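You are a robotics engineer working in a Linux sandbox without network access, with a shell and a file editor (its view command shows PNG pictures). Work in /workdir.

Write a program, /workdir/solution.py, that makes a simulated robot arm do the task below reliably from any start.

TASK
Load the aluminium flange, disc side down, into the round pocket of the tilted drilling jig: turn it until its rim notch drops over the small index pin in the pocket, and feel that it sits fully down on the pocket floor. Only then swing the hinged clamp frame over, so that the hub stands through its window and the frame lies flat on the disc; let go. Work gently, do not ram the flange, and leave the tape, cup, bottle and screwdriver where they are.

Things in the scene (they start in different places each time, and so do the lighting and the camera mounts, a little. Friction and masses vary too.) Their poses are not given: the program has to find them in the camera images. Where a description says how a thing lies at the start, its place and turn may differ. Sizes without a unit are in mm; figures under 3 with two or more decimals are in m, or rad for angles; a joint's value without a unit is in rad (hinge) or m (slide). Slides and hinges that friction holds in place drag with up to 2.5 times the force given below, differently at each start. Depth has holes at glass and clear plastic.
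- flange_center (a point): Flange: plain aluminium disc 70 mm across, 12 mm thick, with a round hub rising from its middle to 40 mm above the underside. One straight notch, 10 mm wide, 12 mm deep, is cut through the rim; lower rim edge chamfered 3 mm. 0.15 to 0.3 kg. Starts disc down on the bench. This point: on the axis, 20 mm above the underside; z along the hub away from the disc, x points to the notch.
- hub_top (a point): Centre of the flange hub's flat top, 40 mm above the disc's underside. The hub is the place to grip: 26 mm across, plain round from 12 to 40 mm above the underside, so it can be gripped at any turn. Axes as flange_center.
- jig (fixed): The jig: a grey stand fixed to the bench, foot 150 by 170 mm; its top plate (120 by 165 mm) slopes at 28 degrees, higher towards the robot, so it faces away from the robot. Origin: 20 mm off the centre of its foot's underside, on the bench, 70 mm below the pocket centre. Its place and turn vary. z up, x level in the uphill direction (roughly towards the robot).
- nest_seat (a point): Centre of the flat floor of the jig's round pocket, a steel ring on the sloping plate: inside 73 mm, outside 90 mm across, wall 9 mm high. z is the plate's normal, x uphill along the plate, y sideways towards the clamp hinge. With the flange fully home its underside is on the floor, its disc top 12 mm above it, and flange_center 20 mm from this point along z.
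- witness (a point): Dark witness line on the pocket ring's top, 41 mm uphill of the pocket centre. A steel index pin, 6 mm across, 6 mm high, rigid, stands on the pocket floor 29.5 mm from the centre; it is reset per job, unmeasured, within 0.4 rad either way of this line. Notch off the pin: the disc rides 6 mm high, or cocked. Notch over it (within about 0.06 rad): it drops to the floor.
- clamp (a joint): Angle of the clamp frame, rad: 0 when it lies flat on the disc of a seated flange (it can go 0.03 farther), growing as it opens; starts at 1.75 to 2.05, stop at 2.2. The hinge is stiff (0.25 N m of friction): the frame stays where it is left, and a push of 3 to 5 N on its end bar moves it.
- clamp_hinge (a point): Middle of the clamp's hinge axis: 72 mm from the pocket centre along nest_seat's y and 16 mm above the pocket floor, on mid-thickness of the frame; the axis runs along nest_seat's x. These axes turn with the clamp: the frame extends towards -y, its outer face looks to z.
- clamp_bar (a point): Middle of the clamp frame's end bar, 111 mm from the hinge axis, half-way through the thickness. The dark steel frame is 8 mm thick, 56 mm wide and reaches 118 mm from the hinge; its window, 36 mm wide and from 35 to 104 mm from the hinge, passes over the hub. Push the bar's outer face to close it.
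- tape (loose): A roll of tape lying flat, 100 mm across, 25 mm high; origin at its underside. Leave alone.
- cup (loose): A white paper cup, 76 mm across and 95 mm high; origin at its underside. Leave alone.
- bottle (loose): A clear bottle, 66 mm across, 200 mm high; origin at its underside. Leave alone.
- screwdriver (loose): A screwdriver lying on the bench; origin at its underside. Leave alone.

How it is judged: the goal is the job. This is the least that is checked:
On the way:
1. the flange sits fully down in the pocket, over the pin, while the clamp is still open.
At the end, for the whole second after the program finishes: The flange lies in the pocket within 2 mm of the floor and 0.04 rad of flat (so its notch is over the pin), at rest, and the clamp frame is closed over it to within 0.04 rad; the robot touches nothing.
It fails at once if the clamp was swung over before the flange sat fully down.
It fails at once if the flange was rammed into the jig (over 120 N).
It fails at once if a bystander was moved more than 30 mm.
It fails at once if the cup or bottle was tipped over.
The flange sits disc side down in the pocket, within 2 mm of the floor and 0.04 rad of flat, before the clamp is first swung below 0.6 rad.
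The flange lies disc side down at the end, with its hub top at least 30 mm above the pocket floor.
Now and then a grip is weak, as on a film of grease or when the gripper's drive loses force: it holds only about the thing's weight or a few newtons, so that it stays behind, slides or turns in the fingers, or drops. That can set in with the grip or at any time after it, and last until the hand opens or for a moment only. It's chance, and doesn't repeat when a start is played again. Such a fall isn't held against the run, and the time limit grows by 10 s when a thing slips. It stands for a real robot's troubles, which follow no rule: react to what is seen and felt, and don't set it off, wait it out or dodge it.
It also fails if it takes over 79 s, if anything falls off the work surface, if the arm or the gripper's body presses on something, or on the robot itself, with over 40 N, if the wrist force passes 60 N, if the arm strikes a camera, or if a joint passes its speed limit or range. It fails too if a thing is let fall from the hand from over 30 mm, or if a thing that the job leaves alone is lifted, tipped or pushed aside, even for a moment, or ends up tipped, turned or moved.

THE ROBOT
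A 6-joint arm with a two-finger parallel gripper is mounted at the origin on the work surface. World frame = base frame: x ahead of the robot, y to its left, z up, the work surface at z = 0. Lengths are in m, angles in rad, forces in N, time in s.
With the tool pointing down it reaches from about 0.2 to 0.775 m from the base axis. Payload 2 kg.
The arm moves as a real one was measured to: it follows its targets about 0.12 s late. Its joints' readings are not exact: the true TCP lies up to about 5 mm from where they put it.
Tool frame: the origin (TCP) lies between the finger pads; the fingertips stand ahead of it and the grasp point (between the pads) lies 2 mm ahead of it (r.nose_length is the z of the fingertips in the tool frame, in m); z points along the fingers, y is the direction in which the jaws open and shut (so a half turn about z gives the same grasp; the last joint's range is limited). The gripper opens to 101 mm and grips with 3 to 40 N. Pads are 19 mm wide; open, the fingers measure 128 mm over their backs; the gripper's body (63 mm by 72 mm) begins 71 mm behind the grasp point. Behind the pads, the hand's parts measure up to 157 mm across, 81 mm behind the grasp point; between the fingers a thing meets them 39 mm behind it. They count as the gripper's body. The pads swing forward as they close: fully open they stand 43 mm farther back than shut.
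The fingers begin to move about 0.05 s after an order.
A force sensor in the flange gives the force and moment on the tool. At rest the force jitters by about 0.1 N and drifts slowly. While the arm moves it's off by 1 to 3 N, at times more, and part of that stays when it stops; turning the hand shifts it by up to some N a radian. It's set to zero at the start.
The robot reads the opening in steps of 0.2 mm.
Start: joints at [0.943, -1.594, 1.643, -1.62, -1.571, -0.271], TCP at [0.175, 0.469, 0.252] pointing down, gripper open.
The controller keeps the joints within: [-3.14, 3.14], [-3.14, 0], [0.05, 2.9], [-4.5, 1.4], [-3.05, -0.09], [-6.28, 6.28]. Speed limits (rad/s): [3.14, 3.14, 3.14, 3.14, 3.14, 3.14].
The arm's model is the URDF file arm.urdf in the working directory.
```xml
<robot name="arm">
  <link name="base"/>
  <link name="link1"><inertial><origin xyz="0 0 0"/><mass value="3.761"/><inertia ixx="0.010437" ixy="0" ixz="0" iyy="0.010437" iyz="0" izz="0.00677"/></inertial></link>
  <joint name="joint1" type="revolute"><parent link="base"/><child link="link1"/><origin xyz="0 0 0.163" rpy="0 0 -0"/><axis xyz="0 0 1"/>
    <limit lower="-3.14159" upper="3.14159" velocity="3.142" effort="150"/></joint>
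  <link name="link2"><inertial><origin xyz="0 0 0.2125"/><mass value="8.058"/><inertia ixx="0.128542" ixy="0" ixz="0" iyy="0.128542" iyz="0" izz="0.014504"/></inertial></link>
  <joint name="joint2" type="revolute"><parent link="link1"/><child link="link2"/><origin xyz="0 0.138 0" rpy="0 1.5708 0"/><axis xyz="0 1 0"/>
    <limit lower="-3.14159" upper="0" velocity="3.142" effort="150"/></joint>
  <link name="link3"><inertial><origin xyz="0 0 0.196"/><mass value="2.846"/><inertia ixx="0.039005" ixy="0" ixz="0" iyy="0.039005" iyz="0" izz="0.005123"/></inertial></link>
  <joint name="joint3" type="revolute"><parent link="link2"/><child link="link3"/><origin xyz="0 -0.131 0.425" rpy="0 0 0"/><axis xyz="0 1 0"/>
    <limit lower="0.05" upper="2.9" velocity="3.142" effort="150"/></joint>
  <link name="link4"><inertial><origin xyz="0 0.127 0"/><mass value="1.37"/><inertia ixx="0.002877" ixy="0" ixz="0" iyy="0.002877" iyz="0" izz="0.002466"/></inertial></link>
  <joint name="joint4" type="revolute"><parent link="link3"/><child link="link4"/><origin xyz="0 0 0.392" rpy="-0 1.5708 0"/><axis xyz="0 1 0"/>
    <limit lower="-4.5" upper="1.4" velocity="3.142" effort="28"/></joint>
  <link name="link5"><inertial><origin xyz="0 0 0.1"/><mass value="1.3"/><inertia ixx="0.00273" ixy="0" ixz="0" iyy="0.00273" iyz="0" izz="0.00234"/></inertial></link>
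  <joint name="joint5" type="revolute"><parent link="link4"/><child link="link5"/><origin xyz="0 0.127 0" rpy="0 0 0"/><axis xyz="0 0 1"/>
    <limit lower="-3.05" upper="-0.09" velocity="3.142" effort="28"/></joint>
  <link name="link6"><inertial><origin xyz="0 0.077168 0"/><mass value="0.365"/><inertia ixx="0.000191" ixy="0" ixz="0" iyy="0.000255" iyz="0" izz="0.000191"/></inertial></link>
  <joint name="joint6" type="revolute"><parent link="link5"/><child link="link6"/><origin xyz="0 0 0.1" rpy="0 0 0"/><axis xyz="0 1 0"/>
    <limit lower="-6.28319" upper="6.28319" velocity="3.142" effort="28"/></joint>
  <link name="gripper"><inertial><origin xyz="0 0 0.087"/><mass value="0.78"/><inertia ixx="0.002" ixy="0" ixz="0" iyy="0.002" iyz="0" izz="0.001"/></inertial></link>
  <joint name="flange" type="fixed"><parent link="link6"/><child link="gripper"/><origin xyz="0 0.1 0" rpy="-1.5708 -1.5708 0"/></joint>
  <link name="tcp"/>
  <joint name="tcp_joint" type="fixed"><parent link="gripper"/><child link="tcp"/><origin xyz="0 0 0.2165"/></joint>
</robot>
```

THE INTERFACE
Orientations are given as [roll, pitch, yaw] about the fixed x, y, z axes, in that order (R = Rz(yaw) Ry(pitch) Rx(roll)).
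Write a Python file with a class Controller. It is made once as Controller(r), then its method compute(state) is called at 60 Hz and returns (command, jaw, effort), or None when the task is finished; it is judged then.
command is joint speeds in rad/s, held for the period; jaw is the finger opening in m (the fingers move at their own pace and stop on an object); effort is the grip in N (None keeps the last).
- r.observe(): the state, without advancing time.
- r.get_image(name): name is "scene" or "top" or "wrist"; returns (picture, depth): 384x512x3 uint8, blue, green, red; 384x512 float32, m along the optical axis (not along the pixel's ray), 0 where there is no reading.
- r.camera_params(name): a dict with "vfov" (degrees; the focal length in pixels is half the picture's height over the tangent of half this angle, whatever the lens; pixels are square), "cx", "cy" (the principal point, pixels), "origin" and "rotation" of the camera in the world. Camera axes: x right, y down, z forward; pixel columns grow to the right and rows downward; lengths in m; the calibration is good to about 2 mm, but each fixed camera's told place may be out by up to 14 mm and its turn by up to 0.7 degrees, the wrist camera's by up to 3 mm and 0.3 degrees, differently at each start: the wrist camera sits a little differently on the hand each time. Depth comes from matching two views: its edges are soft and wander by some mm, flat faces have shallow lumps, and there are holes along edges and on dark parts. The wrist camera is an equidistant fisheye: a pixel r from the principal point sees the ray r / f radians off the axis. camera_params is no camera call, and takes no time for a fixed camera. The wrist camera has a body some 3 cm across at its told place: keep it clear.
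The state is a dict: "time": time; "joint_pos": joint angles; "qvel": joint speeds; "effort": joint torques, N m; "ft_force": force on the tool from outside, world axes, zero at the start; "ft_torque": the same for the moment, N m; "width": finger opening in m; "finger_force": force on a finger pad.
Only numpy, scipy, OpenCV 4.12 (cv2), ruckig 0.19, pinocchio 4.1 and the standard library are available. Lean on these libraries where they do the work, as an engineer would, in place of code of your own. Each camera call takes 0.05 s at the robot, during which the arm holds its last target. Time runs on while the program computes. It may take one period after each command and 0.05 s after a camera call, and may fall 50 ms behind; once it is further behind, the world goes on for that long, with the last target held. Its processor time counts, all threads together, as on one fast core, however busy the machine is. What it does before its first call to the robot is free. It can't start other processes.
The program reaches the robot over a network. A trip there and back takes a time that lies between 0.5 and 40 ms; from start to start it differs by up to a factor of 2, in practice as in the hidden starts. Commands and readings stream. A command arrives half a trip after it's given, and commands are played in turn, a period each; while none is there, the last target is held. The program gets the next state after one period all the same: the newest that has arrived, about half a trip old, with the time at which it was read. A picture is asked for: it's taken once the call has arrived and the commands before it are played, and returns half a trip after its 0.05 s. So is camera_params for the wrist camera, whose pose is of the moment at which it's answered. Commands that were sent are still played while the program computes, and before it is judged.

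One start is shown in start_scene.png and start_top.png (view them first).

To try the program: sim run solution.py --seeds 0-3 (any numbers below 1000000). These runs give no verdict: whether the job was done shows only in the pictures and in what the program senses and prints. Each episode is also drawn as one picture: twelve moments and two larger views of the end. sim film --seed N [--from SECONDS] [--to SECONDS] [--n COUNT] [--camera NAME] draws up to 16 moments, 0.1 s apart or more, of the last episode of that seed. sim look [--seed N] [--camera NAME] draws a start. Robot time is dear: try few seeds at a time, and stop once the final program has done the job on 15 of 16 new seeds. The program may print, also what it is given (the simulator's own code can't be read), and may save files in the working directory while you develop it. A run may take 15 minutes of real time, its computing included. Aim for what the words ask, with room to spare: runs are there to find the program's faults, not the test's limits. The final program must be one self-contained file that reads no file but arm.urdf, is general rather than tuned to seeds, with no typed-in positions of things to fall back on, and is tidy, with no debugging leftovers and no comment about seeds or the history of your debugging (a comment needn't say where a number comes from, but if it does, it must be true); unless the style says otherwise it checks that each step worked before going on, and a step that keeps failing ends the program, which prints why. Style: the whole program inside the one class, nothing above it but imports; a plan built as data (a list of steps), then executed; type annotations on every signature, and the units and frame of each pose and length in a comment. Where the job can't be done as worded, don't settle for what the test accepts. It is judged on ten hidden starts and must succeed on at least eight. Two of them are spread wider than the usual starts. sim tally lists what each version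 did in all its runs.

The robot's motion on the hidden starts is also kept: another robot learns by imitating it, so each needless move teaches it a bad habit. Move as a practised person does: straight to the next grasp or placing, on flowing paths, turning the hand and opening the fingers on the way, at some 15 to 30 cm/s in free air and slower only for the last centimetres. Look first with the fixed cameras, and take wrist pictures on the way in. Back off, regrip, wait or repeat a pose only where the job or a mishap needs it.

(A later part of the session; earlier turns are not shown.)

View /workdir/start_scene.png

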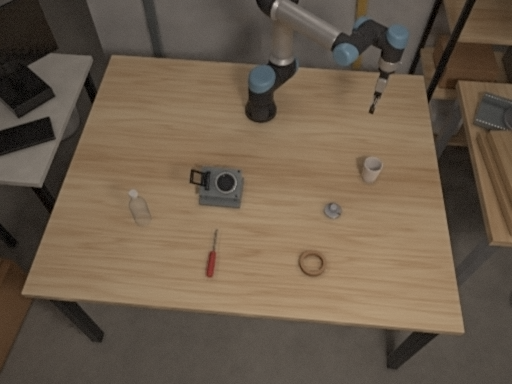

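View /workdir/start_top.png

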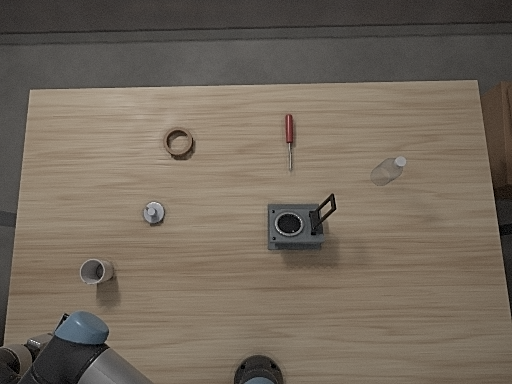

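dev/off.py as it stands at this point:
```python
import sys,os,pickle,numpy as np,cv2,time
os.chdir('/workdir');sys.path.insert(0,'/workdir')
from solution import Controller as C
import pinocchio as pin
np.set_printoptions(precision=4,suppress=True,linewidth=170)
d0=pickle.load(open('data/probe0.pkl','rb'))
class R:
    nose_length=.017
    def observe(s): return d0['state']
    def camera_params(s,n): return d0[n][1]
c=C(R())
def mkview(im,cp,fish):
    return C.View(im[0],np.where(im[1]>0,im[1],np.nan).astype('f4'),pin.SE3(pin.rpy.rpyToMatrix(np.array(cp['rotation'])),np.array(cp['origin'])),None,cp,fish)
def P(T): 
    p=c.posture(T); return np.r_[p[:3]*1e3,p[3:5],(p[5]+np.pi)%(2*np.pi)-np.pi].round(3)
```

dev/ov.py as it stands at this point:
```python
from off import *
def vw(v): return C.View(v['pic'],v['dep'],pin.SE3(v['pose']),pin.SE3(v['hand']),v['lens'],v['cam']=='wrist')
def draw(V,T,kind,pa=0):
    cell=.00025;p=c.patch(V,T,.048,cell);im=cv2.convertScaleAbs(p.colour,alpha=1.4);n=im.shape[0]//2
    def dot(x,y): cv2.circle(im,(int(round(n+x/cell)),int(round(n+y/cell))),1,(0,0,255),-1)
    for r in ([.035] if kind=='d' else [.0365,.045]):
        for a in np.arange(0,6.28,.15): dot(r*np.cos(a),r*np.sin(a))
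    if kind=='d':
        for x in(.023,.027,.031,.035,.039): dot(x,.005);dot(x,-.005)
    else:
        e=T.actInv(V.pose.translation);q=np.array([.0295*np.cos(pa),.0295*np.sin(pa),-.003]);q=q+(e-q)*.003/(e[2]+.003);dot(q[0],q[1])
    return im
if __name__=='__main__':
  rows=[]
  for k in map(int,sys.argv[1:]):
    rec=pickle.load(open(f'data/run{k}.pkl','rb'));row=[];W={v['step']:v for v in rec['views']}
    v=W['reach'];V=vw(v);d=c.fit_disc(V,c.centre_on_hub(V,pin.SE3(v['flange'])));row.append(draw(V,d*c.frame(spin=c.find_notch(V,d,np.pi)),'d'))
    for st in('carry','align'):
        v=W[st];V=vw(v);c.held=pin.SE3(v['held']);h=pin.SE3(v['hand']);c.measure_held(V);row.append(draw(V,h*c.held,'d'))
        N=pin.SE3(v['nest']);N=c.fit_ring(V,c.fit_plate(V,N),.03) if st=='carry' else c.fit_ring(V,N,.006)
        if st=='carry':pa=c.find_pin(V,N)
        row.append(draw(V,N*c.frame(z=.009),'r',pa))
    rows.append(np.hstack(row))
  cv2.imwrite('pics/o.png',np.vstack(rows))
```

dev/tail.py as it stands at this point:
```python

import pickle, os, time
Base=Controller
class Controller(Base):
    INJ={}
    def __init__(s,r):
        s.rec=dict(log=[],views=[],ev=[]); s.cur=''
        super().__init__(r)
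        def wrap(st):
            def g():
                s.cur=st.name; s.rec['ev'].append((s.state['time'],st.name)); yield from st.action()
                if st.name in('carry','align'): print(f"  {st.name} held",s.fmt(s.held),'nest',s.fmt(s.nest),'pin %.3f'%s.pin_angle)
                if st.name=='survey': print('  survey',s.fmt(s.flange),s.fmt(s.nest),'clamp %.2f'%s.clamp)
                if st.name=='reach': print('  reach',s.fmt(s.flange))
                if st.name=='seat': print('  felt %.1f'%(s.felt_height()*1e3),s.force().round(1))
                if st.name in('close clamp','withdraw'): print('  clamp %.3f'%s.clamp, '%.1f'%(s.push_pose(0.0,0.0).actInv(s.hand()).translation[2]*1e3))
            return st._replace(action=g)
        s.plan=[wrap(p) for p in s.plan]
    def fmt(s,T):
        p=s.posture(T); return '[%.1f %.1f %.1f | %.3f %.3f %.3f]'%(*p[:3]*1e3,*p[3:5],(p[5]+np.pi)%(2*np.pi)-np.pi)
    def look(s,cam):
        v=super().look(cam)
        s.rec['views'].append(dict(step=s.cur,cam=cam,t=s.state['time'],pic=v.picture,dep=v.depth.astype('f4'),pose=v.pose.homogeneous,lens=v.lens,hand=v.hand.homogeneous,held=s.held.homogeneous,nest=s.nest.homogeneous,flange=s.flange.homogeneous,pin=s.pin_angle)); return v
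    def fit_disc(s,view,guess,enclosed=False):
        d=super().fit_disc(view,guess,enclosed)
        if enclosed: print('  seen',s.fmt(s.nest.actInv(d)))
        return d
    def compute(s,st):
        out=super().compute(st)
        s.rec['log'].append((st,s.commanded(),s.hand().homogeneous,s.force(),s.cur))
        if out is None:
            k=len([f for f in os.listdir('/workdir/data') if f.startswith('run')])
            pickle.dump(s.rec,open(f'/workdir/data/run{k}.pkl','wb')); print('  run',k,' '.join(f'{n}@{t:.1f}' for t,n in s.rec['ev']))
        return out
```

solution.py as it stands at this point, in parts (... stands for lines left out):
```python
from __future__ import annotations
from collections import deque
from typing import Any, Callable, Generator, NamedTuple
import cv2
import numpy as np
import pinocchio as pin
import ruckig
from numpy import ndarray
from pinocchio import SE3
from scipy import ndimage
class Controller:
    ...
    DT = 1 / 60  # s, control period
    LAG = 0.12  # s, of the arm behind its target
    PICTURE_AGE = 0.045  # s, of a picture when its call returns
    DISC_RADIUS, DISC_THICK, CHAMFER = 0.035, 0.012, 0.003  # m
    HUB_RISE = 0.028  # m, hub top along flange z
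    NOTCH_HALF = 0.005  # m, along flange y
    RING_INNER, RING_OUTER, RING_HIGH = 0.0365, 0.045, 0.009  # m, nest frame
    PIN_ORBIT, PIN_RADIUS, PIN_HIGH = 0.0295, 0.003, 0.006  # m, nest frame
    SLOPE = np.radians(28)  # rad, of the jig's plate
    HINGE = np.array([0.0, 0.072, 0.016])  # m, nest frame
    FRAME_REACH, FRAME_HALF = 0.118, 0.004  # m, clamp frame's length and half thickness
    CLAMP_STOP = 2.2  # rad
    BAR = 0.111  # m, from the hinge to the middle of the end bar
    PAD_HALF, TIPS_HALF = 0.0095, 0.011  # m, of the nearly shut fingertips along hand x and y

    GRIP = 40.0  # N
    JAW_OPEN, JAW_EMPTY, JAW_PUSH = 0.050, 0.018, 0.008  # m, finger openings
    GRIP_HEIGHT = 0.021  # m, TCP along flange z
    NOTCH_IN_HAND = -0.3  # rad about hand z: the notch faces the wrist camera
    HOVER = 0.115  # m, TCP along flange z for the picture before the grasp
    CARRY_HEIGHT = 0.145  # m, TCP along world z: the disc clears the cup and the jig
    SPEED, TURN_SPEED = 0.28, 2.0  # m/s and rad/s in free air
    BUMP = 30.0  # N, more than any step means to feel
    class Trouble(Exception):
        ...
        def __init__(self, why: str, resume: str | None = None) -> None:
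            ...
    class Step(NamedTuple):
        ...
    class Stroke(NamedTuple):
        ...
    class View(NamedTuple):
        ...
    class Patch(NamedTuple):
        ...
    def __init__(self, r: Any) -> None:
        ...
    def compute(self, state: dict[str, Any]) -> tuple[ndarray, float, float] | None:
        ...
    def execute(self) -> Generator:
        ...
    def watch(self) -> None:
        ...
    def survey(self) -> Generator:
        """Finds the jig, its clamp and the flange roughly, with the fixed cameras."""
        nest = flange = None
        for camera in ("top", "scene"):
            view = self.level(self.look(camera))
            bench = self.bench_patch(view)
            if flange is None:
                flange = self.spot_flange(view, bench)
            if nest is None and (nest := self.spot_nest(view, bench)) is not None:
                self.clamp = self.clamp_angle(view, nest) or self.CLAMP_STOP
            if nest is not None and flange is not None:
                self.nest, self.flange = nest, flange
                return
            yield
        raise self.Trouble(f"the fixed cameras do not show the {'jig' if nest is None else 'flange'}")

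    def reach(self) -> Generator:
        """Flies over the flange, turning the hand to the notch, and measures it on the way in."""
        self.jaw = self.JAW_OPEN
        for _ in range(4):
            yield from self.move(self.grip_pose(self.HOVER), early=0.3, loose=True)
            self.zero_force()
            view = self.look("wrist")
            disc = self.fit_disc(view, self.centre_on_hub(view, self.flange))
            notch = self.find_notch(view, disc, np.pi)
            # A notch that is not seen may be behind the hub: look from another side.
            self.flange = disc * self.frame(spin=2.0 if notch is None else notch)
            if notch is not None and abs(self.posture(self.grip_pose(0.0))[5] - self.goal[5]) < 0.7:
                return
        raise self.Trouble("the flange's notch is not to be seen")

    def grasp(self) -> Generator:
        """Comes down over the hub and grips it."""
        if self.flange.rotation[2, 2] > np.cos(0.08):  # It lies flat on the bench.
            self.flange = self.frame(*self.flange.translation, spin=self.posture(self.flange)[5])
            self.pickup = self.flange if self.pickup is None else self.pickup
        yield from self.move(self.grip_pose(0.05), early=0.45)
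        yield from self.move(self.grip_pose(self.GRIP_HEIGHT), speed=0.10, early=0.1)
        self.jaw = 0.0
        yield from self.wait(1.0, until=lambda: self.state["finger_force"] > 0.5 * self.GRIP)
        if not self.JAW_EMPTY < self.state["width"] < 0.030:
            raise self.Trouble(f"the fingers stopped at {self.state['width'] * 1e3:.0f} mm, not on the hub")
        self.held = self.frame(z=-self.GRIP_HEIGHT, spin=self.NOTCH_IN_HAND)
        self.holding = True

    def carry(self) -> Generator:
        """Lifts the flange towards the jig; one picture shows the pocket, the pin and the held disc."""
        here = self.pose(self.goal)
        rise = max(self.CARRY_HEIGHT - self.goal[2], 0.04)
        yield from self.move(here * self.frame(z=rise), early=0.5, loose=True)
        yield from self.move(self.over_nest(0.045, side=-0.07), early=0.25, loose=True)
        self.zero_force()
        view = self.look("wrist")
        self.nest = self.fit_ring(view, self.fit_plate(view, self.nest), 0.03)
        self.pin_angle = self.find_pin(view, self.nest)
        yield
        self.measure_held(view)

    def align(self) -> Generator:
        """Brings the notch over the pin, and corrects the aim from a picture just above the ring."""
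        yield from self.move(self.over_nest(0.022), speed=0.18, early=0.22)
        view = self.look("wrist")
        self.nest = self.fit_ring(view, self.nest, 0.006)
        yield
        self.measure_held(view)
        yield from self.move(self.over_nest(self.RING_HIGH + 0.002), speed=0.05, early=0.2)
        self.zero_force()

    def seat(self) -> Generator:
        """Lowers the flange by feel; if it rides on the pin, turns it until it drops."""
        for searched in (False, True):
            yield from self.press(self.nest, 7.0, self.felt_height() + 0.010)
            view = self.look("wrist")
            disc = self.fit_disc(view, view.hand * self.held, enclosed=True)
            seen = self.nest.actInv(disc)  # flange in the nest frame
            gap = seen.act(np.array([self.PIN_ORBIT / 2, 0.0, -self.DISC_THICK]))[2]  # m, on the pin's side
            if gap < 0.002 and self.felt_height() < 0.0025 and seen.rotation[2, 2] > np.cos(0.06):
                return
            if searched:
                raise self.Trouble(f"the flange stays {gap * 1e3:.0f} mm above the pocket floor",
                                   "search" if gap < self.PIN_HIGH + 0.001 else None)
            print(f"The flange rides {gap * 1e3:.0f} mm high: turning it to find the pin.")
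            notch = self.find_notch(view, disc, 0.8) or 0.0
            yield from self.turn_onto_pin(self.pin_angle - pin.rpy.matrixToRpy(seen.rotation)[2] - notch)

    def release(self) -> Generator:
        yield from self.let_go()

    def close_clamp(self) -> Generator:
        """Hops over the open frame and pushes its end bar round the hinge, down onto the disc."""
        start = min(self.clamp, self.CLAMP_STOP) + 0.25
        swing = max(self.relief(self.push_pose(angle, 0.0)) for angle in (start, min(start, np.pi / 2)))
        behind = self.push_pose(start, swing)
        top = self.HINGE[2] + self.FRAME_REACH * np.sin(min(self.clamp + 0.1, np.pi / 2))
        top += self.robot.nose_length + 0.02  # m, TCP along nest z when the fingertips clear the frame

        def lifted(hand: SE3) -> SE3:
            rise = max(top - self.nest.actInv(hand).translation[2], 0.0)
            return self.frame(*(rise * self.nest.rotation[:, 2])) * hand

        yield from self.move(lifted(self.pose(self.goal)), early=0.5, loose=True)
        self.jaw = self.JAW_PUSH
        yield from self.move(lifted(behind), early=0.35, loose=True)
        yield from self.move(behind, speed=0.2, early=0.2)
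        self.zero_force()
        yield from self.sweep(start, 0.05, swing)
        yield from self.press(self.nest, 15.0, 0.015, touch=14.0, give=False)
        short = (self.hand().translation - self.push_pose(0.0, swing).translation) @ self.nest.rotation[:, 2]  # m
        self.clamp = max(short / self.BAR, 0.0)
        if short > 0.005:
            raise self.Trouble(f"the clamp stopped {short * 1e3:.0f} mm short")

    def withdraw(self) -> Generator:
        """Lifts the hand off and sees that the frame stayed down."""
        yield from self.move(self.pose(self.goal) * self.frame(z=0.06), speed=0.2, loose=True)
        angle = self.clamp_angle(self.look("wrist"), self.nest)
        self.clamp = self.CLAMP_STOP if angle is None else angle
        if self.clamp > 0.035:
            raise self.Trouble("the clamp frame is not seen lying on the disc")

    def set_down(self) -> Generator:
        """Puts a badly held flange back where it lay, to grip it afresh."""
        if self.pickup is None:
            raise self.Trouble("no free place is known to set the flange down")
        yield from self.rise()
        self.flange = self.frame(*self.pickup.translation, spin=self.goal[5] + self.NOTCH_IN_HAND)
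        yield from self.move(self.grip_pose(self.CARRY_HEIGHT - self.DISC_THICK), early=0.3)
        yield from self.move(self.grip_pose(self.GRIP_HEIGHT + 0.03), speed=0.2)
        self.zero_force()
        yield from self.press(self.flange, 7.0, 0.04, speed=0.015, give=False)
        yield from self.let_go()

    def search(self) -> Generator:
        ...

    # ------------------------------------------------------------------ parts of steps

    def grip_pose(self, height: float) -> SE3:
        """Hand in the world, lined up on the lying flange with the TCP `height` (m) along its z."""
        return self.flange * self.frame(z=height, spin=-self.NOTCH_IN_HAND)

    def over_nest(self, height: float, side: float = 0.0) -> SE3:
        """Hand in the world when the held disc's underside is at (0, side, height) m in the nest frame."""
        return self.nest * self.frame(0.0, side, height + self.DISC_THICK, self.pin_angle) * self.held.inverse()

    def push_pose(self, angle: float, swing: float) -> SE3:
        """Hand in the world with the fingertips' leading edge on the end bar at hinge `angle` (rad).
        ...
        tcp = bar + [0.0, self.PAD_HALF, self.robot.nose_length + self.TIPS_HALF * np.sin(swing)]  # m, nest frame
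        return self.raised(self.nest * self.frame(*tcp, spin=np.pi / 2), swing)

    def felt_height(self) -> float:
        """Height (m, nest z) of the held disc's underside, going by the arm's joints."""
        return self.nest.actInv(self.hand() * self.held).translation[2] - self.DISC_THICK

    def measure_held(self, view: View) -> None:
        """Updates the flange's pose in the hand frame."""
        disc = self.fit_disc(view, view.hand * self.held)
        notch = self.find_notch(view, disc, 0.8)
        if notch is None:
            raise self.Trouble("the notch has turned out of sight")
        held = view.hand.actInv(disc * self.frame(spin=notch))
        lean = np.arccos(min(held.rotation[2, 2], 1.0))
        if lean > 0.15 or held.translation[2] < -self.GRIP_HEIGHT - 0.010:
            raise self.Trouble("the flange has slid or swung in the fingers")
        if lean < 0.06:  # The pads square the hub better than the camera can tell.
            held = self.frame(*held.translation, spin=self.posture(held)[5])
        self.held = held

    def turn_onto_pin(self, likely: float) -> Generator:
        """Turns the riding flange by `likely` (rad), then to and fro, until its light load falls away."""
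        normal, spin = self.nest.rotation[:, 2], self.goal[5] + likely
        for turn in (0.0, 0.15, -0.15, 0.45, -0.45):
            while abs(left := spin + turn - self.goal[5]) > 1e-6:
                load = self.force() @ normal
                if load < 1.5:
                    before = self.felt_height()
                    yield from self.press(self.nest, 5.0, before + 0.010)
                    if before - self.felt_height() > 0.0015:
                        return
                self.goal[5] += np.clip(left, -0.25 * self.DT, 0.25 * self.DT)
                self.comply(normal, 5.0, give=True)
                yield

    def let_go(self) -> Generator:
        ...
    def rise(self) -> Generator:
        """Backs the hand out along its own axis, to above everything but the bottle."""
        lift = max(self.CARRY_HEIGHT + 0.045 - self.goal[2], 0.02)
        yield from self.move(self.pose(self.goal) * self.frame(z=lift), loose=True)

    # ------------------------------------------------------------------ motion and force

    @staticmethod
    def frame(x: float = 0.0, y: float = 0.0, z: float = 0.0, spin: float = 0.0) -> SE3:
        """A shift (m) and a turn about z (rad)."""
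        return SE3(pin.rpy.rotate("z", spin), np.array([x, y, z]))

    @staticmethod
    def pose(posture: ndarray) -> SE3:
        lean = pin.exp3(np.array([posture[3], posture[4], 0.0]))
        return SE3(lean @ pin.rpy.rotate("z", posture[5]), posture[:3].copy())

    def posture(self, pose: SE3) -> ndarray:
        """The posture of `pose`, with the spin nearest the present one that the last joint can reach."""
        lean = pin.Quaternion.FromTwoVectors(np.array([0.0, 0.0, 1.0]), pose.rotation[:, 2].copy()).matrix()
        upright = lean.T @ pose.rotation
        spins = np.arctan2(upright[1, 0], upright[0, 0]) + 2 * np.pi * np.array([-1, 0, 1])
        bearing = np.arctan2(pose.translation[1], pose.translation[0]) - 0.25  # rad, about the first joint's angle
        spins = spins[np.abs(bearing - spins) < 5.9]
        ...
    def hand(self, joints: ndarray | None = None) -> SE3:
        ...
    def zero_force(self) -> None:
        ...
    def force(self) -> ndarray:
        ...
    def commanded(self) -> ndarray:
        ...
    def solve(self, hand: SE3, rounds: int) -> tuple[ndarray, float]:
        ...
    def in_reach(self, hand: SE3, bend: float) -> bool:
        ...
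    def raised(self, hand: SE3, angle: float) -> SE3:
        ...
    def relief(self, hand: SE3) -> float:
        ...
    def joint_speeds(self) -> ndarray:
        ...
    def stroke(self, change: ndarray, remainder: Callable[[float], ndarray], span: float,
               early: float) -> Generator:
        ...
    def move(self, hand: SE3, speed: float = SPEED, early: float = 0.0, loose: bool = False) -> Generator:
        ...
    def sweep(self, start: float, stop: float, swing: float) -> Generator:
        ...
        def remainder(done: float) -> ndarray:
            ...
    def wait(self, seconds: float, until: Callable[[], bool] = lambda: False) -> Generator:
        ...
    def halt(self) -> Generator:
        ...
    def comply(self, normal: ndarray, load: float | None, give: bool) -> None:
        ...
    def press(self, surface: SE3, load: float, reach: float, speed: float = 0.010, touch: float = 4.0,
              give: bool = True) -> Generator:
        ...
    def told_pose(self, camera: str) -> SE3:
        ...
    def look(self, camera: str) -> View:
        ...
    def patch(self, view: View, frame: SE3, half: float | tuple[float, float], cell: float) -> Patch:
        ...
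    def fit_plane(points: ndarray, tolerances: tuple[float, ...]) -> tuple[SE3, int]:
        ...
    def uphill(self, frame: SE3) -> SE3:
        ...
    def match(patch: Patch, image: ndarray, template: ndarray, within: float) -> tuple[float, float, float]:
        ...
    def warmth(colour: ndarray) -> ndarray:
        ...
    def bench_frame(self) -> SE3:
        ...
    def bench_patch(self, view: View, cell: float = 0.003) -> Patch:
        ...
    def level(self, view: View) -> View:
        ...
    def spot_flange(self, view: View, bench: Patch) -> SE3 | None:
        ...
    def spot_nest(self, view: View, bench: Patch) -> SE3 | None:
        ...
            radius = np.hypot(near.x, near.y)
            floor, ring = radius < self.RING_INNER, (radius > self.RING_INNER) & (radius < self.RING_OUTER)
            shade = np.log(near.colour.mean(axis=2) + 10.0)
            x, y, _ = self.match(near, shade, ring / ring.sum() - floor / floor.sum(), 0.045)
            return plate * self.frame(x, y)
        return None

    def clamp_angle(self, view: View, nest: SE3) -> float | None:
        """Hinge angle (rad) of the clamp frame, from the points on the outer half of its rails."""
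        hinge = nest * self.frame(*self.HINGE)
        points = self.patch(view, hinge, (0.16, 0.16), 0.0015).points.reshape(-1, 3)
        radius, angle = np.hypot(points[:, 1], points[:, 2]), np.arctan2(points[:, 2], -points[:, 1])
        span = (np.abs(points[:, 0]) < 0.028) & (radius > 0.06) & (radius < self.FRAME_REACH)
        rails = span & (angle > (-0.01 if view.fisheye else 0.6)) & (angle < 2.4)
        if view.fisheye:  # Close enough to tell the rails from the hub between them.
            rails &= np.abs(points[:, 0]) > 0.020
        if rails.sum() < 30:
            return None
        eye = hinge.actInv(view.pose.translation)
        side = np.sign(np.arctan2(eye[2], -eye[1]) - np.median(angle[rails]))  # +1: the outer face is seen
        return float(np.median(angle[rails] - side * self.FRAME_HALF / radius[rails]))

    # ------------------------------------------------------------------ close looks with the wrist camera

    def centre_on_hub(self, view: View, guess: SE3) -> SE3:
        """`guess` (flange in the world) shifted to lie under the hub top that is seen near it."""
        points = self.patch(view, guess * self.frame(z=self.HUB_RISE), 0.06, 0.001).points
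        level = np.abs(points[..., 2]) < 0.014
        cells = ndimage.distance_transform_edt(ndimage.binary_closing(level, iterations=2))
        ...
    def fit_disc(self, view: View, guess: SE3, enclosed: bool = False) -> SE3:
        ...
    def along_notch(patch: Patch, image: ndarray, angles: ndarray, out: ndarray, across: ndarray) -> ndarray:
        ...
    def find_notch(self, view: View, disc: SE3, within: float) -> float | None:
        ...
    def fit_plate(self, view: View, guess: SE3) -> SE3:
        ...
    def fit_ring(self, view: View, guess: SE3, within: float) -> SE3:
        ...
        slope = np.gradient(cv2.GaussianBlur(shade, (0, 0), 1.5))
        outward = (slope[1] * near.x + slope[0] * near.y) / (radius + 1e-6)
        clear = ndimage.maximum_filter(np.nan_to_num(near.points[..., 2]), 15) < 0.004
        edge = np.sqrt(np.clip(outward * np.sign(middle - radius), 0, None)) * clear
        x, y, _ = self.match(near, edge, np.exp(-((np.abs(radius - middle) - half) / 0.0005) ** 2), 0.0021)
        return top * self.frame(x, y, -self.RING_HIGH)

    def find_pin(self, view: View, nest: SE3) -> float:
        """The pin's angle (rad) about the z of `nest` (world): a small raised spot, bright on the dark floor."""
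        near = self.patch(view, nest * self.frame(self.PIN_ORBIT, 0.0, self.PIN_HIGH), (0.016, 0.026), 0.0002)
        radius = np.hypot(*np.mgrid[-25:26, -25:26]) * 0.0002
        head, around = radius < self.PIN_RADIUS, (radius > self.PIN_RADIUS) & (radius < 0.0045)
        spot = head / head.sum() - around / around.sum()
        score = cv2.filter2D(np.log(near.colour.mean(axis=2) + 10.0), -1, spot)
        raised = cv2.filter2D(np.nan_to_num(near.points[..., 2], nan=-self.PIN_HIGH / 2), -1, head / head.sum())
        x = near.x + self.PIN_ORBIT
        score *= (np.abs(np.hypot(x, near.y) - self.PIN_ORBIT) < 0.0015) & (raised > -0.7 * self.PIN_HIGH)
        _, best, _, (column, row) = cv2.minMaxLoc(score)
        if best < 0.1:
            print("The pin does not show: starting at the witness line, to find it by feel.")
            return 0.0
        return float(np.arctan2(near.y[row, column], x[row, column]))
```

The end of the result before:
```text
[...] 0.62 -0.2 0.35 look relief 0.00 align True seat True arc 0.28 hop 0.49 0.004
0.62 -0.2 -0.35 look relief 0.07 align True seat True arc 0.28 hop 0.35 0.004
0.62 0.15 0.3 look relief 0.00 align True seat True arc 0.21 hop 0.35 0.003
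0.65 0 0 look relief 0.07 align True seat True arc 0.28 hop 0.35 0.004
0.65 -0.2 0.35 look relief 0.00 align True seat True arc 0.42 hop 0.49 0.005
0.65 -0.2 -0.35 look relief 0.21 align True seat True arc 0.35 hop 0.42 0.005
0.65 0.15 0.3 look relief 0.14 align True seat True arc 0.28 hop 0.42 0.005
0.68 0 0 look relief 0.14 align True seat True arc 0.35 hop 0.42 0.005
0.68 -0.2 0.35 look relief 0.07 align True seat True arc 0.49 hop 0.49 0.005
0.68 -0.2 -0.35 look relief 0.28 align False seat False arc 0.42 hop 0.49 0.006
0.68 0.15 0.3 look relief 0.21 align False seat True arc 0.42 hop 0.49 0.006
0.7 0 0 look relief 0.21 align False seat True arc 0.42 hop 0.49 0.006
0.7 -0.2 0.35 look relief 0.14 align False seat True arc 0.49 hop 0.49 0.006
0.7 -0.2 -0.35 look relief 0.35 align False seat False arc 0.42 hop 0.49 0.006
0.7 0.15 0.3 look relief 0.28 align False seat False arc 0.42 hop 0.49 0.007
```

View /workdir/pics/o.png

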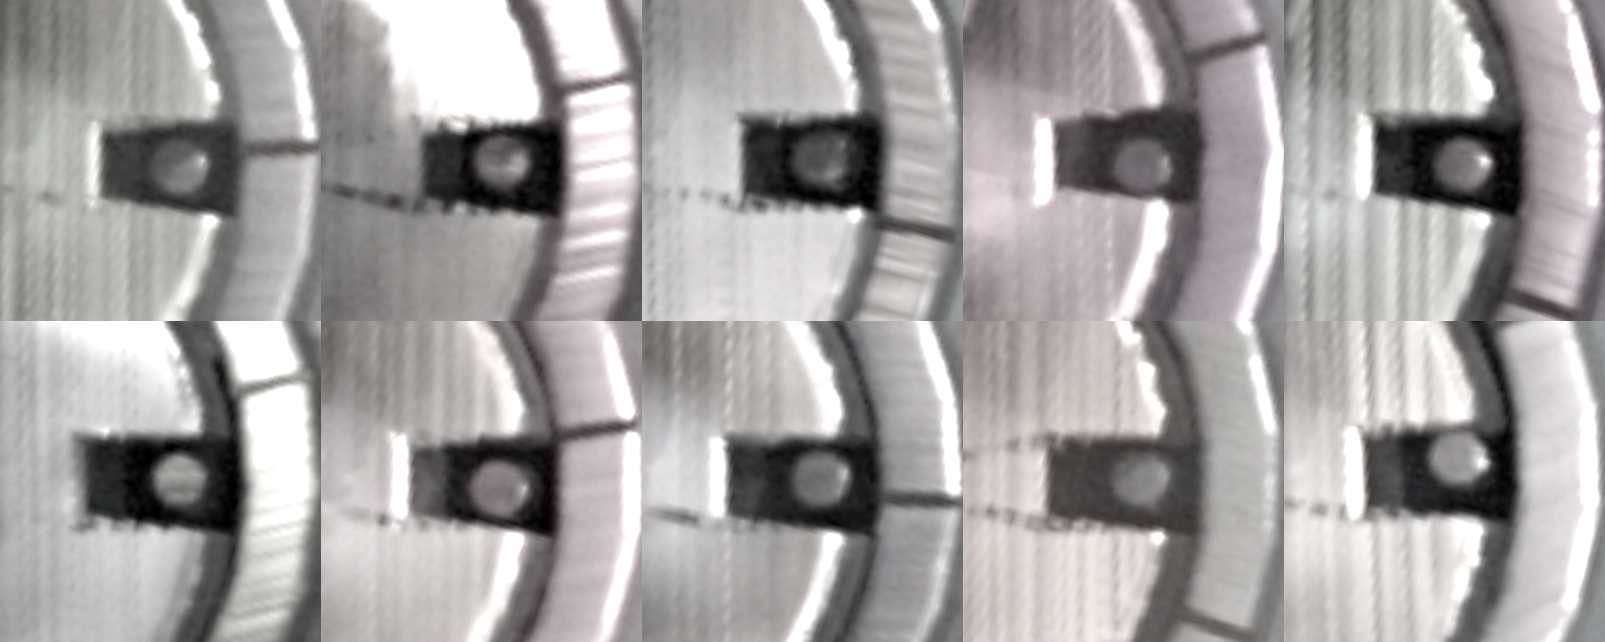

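```bash
cd /workdir/dev; cat > t5.py <<'E'
from off import *
from ov import *
I=[];J=[]
for k in map(int,sys.argv[1:]):
    v=[v for v in pickle.load(open(f'data/run{k}.pkl','rb'))['views'] if v['step']=='carry'][0];V=vw(v)
    N=c.fit_ring(V,c.fit_plate(V,pin.SE3(v['nest'])),.03);pa=c.find_pin(V,N);I.append(np.vstack([draw(V,N*c.frame(z=.009),'r',pa),cv2.resize(v['pic'],(385,289))]));print(k,pa,N.actInv(V.pose.translation))
cv2.imwrite('pics/o.png',np.vstack([np.hstack(I[i:i+4]) for i in range(0,len(I),4)]))
E
python3 t5.py 9 8 7 6 5 4 3 2
```

View /workdir/pics/o.png

```text
9 0.41145625710487366 [ 0.1199 -0.0671  0.2202]
8 -0.37671127915382385 [ 0.0762 -0.0988  0.2387]
7 -0.040655553340911865 [ 0.115  -0.0893  0.2229]
6 0.13568001985549927 [ 0.101  -0.0712  0.2239]
5 0.25403937697410583 [ 0.1331 -0.0864  0.2089]
4 -0.35282307863235474 [ 0.1168 -0.0747  0.2185]
3 0.2969977855682373 [ 0.1084 -0.0528  0.223 ]
2 -0.1768278032541275 [ 0.1146 -0.1425  0.2204]
```

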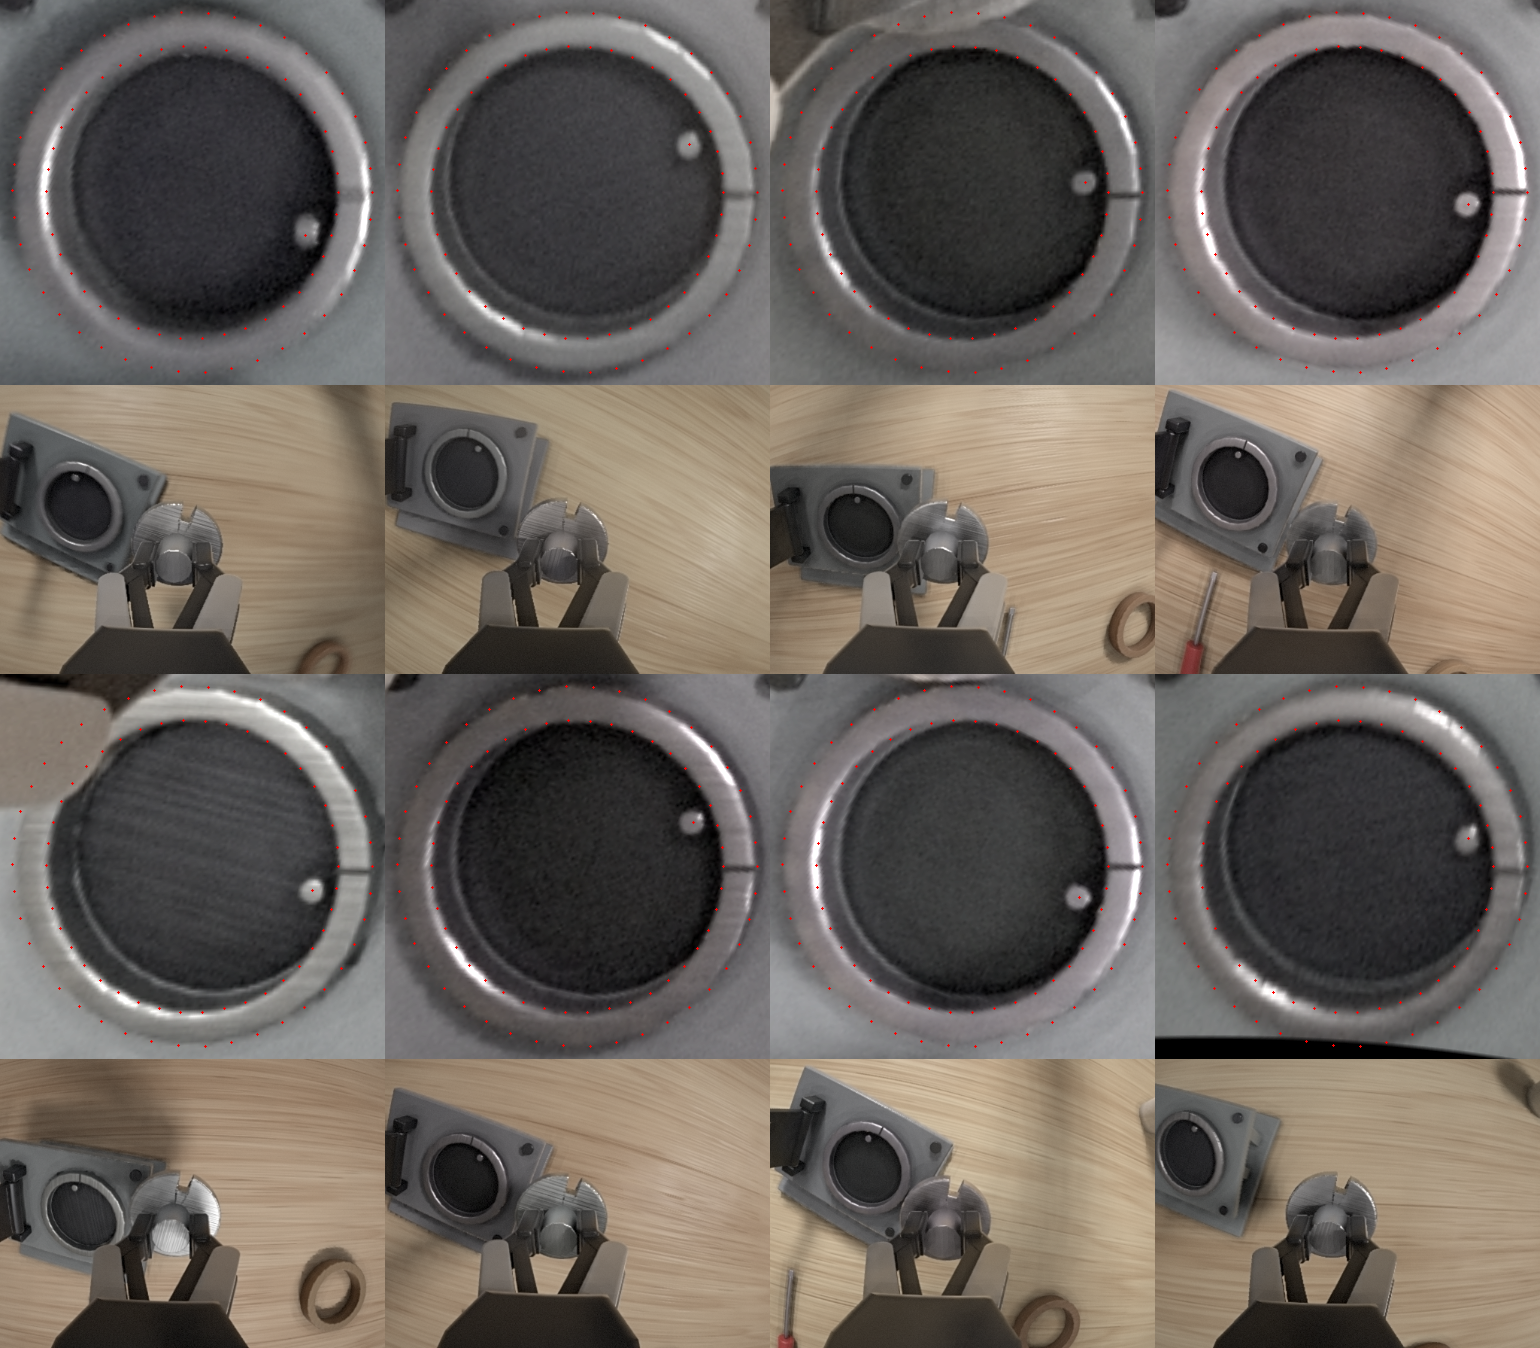

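```bash
cd /workdir; python3 - <<'E'
s=open('solution.py').read()
def rep(a,b,n=1):
    global s
    assert s.count(a)>=1,a
    s=s.replace(a,b)
def cut(a,b,new):
    global s
    i=s.index(a);j=s.index(b,i) if b else len(s);s=s[:i]+new+s[j:]
# pin
cut("    def find_pin",None,'''    def find_pin(self, view: View, nest: SE3) -> float | None:
        """The pin's angle (rad) about the z of `nest` (world): a small raised spot, bright on the dark floor."""
        near = self.patch(view, nest * self.frame(self.PIN_ORBIT, 0.0, self.PIN_HIGH), (0.014, 0.026), 0.0002)
        spots = near.x + self.PIN_ORBIT + 1j * near.y  # m, nest x + iy
        radius = np.hypot(*np.mgrid[-25:26, -25:26]) * 0.0002
        head, around = radius < self.PIN_RADIUS, (radius > self.PIN_RADIUS) & (radius < 0.0045)
        grey = near.colour.mean(axis=2)
        score = cv2.filter2D(np.log(grey + 10.0), -1, head / head.sum() - around / around.sum())
        height = cv2.filter2D(np.nan_to_num(near.points[..., 2], nan=-self.PIN_HIGH / 2), -1, head / head.sum())
        score *= (np.abs(np.abs(spots) - self.PIN_ORBIT) < 0.0015) & (np.abs(height) < 0.75 * self.PIN_HIGH)
        if score.max() < 0.1:
            return None
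        # The centroid of the bright spot holds up when motion smears it.
        off = np.abs(spots - spots.flat[score.argmax()])
        window = (off < 0.008) & (np.abs(spots) < self.PIN_ORBIT + self.PIN_RADIUS)
        bright = grey > (np.median(grey[window]) + np.median(grey[off < 0.002])) / 2
        return float(np.angle(spots[window & bright].mean()))

    def clamp_angle(self, view: View, least: float) -> float:
        """Hinge angle (rad, over `least`) of the clamp frame's rails; that of its stop if they are not seen."""
        hinge = self.nest * self.frame(*self.HINGE)
        points = self.patch(view, hinge, (0.14, 0.18), 0.0015).points.reshape(-1, 3)
        radius, angle = np.hypot(points[:, 1], points[:, 2]), np.arctan2(points[:, 2], -points[:, 1])
        rails = (np.abs(np.abs(points[:, 0]) - 0.023) < 0.003) & (radius > 0.05) & (radius < self.FRAME_REACH)
        rails &= (angle > least) & (angle < self.CLAMP_STOP + 0.1)
        if rails.sum() < 30:
            return self.CLAMP_STOP
        eye = hinge.actInv(view.pose.translation)
        side = np.sign(np.arctan2(eye[2], -eye[1]) - np.median(angle[rails]))  # +1: the outer face is seen
        return float(np.median(angle[rails] - side * self.FRAME_HALF / radius[rails]))
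''')
cut("    def clamp_angle(self, view: View, nest","    # ------------------------------------------------------------------ close looks","")
rep('''            if nest is None and (nest := self.spot_nest(view, bench)) is not None:
                self.clamp = self.clamp_angle(view, nest) or self.CLAMP_STOP
''','''            if nest is None:
                nest = self.spot_nest(view, bench)
''')
rep("Finds the jig, its clamp and the flange roughly","Finds the jig and the flange roughly")
rep('''        angle = self.clamp_angle(self.look("wrist"), self.nest)
        self.clamp = self.CLAMP_STOP if angle is None else angle
''','''        self.clamp = self.clamp_angle(self.look("wrist"), -0.01)
''')
cut("    def reach(","    def align(",'''    def reach(self) -> Generator:
        """Flies over the flange, turning the hand to the notch, and measures it on the way in."""
        self.jaw, self.held = self.JAW_OPEN, self.frame(z=-self.GRIP_HEIGHT, spin=self.NOTCH_IN_HAND)
        for _ in range(4):
            yield from self.move(self.grip_pose(self.HOVER), early=0.3, loose=True)
            self.zero_force()
            view = self.look("wrist")
            disc = self.fit_disc(view, self.centre_on_hub(view, self.flange))
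            if disc.rotation[2, 2] > np.cos(0.08):  # It lies flat on the bench.
                disc = self.frame(*disc.translation, spin=self.posture(disc)[5])
            notch = self.find_notch(view, disc, np.pi)
            if notch is None:  # It may be behind the hub or a finger: look from another side.
                self.flange = disc * self.frame(spin=2.0)
                continue
            self.flange = disc * self.frame(spin=notch)
            self.held = self.frame(z=-self.GRIP_HEIGHT, spin=self.free_grip(view))
            if abs(self.posture(self.grip_pose(0.0))[5] - self.goal[5]) < 0.7:
                return
        raise self.Trouble("the flange's notch is not to be seen")

    def grasp(self) -> Generator:
        """Comes down over the hub and grips it."""
        if self.pickup is None:
            self.pickup = self.flange
        yield from self.move(self.grip_pose(0.05), early=0.45)
        yield from self.move(self.grip_pose(self.GRIP_HEIGHT), speed=0.10, early=0.1)
        for _ in range(2):
            self.jaw = 0.0
            yield from self.wait(0.8, until=lambda: self.state["width"] < self.JAW_ON_HUB)
            yield from self.wait(0.25, until=lambda: self.state["finger_force"] > 0.5 * self.GRIP)
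            if not self.JAW_EMPTY < self.state["width"] < self.JAW_ON_HUB:
                raise self.Trouble(f"the fingers stopped at {self.state['width'] * 1e3:.0f} mm, not on the hub")
            if self.state["finger_force"] > 0.5 * self.GRIP:
                self.holding = True
                return
            print("The grip feels weak: gripping afresh.")
            yield from self.let_go()
        raise self.Trouble("the grip stays weak")

    def carry(self) -> Generator:
        """Lifts the flange towards the jig; one picture shows the pocket, the pin and the held disc."""
        rise = max(self.CARRY_HEIGHT - self.goal[2], 0.04)
        cramped = np.linalg.norm(self.goal[:2] - self.nest.translation[:2]) < 0.15
        yield from self.move(self.pose(self.goal) * self.frame(z=rise), early=0.25 if cramped else 0.5, loose=True)
        yield from self.move(self.over_nest(0.045, side=-0.075), early=0.22, loose=True)
        self.zero_force()
        view = self.look("wrist")
        self.nest = self.fit_ring(view, self.fit_plate(view, self.nest), 0.035)
        angle = self.find_pin(view, self.nest)
        if angle is None:
            print("The pin does not show: it will have to be found by feel.")
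        else:
            self.pin_angle = angle
        yield
        self.measure_held(view)

''')
rep("JAW_OPEN, JAW_EMPTY, JAW_PUSH = 0.050, 0.018, 0.008","JAW_OPEN, JAW_ON_HUB, JAW_EMPTY, JAW_PUSH = 0.050, 0.029, 0.018, 0.008")
rep("return self.flange * self.frame(z=height, spin=-self.NOTCH_IN_HAND)","return self.flange * self.frame(z=height, spin=-self.spin_of(self.held))")
rep("spin=self.goal[5] + self.NOTCH_IN_HAND)","spin=self.goal[5] + self.spin_of(self.held))")
rep("spin=self.posture(disc)[5]","spin=self.spin_of(disc)")
rep("spin=self.posture(held)[5]","spin=self.spin_of(held)")
rep('''    @staticmethod
    def pose(''','''    @staticmethod
    def spin_of(pose: SE3) -> float:
        """The turn (rad) about z of a `pose` that leans little in its frame."""
        return float(np.arctan2(pose.rotation[1, 0], pose.rotation[0, 0]))

    @staticmethod
    def pose(''')
rep('''    def over_nest(''','''    def free_grip(self, view: View) -> float:
        """The notch's angle (rad about hand z), nearest the usual one, for a grip that leaves the fingers room."""
        points = self.patch(view, self.flange, 0.11, 0.002).points.reshape(-1, 3)  # m, flange frame
        points = points[(points[:, 2] > 0.002) & (points[:, 2] < 0.088) & (np.hypot(*points[:, :2].T) > 0.03)]
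        width = 0.043 + 0.5 * np.clip(points[:, 2] - 0.015, 0.0, 0.04)  # m, half the open hand at that height
        angles = sorted(self.NOTCH_IN_HAND + 0.2 * np.arange(-11, 5), key=lambda a: abs(a - self.NOTCH_IN_HAND))
        for angle in angles:
            seen = (points[:, 0] + 1j * points[:, 1]) * np.exp(1j * angle)  # m, hand x + iy
            if np.sum((np.abs(seen.real) < 0.02) & (np.abs(seen.imag) < width)) < 25:
                return angle
        raise self.Trouble("there is no room for the fingers round the flange")

    def over_nest(''')
rep('''        if notch is None:
            raise self.Trouble("the notch has turned out of sight")
        held = view.hand.actInv(disc * self.frame(spin=notch))''','''        if notch is None and abs(self.spin_of(self.held)) < 0.75:  # Farther round, a finger hides it.
            raise self.Trouble("the notch has turned out of sight")
        held = view.hand.actInv(disc * self.frame(spin=notch or 0.0))''')
cut("        for searched in (False, True):","    def release",'''        for searched in (False, True):
            yield from self.press(self.nest, 7.0, self.room_below())
            view = self.look("wrist")
            expected = self.frame(z=self.DISC_THICK + 0.002, spin=self.spin_of(self.nest.actInv(view.hand * self.held)))
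            disc = self.fit_disc(view, self.nest * expected, enclosed=True)
            seen = self.nest.actInv(disc)  # flange in the nest frame
            gap = seen.act(np.array([self.PIN_ORBIT / 2, 0.0, -self.DISC_THICK]))[2]  # m, on the pin's side
            if gap < 0.002 and self.felt_height() < 0.0025 and seen.rotation[2, 2] > np.cos(0.05):
                self.clamp = self.clamp_angle(view, 1.4)
                return
            if searched:
                raise self.Trouble(f"the flange stays {gap * 1e3:.0f} mm above the pocket floor",
                                   "search" if gap < self.PIN_HIGH + 0.001 else None)
            print(f"The flange rides {gap * 1e3:.0f} mm high: turning it to find the pin.")
            notch = self.spin_of(seen) + (self.find_notch(view, disc, 0.8) or 0.0)  # rad about nest z
            yield from self.turn_onto_pin(self.pin_angle - notch)

''')
rep("self.press(self.nest, 5.0, before + 0.010)","self.press(self.nest, 5.0, self.room_below())")
rep('''    def measure_held(''','''    def room_below(self) -> float:
        """How far (m) the hand could sink if the hub slid in the fingers, until they met a seated disc."""
        return self.nest.actInv(self.hand()).translation[2] - self.DISC_THICK - self.robot.nose_length + 0.008

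    def measure_held(''')
cut("        start = min(self.clamp, self.CLAMP_STOP)","        yield from self.move(behind, speed",'''        start = self.clamp + 0.2  # rad
        top = self.HINGE[2] + self.FRAME_REACH * np.sin(min(self.clamp + 0.1, np.pi / 2))
        top += self.robot.nose_length + 0.022  # m, TCP along nest z when the fingertips clear the frame

        def lifted(hand: SE3) -> SE3:
            rise = max(top - self.nest.actInv(hand).translation[2], 0.0)
            return self.frame(*(rise * self.nest.rotation[:, 2])) * hand

        swing = self.relief(lifted(self.push_pose(start, 0.0)))
        behind = self.push_pose(start, swing)
        yield from self.move(lifted(self.pose(self.goal)), early=0.5, loose=True)
        self.jaw = self.JAW_PUSH
        yield from self.move(lifted(behind), early=0.35)
''')
rep("self.GRIP_HEIGHT + 0.03), speed=0.2)","self.GRIP_HEIGHT + 0.035), speed=0.2)")
rep("7.0, 0.04, speed=0.015","7.0, 0.048, speed=0.015")
open('solution.py','w').write(s)
E
cd dev; cat > t6.py <<'E'
from off import *
from ov import *
for k in map(int,sys.argv[1:]):
    W={v['step']:v for v in pickle.load(open(f'data/run{k}.pkl','rb'))['views']}
    v=W['carry'];V=vw(v);N=c.fit_ring(V,c.fit_plate(V,pin.SE3(v['nest'])),.035);pa=c.find_pin(V,N)
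    v=W['seat'];c.nest=pin.SE3(v['nest']);t=time.process_time();cl=c.clamp_angle(vw(v),1.4);t=time.process_time()-t
    ps=c.find_pin(vw(v),c.nest)
    v=W['reach'];V=vw(v);d=c.fit_disc(V,c.centre_on_hub(V,pin.SE3(v['flange'])));c.flange=d*c.frame(spin=c.find_notch(V,d,np.pi))
    print(k,'pin old %.3f new %.3f'%(W['seat']['pin'],pa),'in seat pic',ps,'clamp %.2f'%cl,'%.3f'%c.clamp_angle(vw(W['withdraw']),-.01),c.free_grip(V),'%.3f'%t)
E
python3 t6.py 0 1 2 3 4 5 6 7 8 9
```

```text
0 pin old 0.048 new 0.048 in seat pic 0.06957357376813889 clamp 1.76 -0.002 -0.3 0.002
1 pin old 0.182 new 0.179 in seat pic 0.17194326221942902 clamp 1.79 0.004 -0.3 0.003
2 pin old -0.177 new -0.173 in seat pic -0.18469899892807007 clamp 1.94 -0.003 -0.3 0.002
3 pin old 0.297 new 0.298 in seat pic 0.5783592462539673 clamp 1.91 0.002 -0.3 0.002
4 pin old -0.353 new -0.354 in seat pic -0.34451165795326233 clamp 2.05 0.001 -0.3 0.002
5 pin old 0.254 new 0.254 in seat pic 0.24190925061702728 clamp 1.89 -0.000 -0.3 0.002
6 pin old 0.136 new 0.137 in seat pic 0.16291260719299316 clamp 1.78 0.001 -0.3 0.002
7 pin old -0.041 new -0.041 in seat pic -0.0664483904838562 clamp 2.03 -0.000 -0.3 0.002
8 pin old -0.377 new -0.376 in seat pic -0.3875298500061035 clamp 1.88 0.003 -0.3 0.002
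9 pin old 0.411 new 0.371 in seat pic 0.2964513897895813 clamp 1.91 0.001 -0.3 0.002
```

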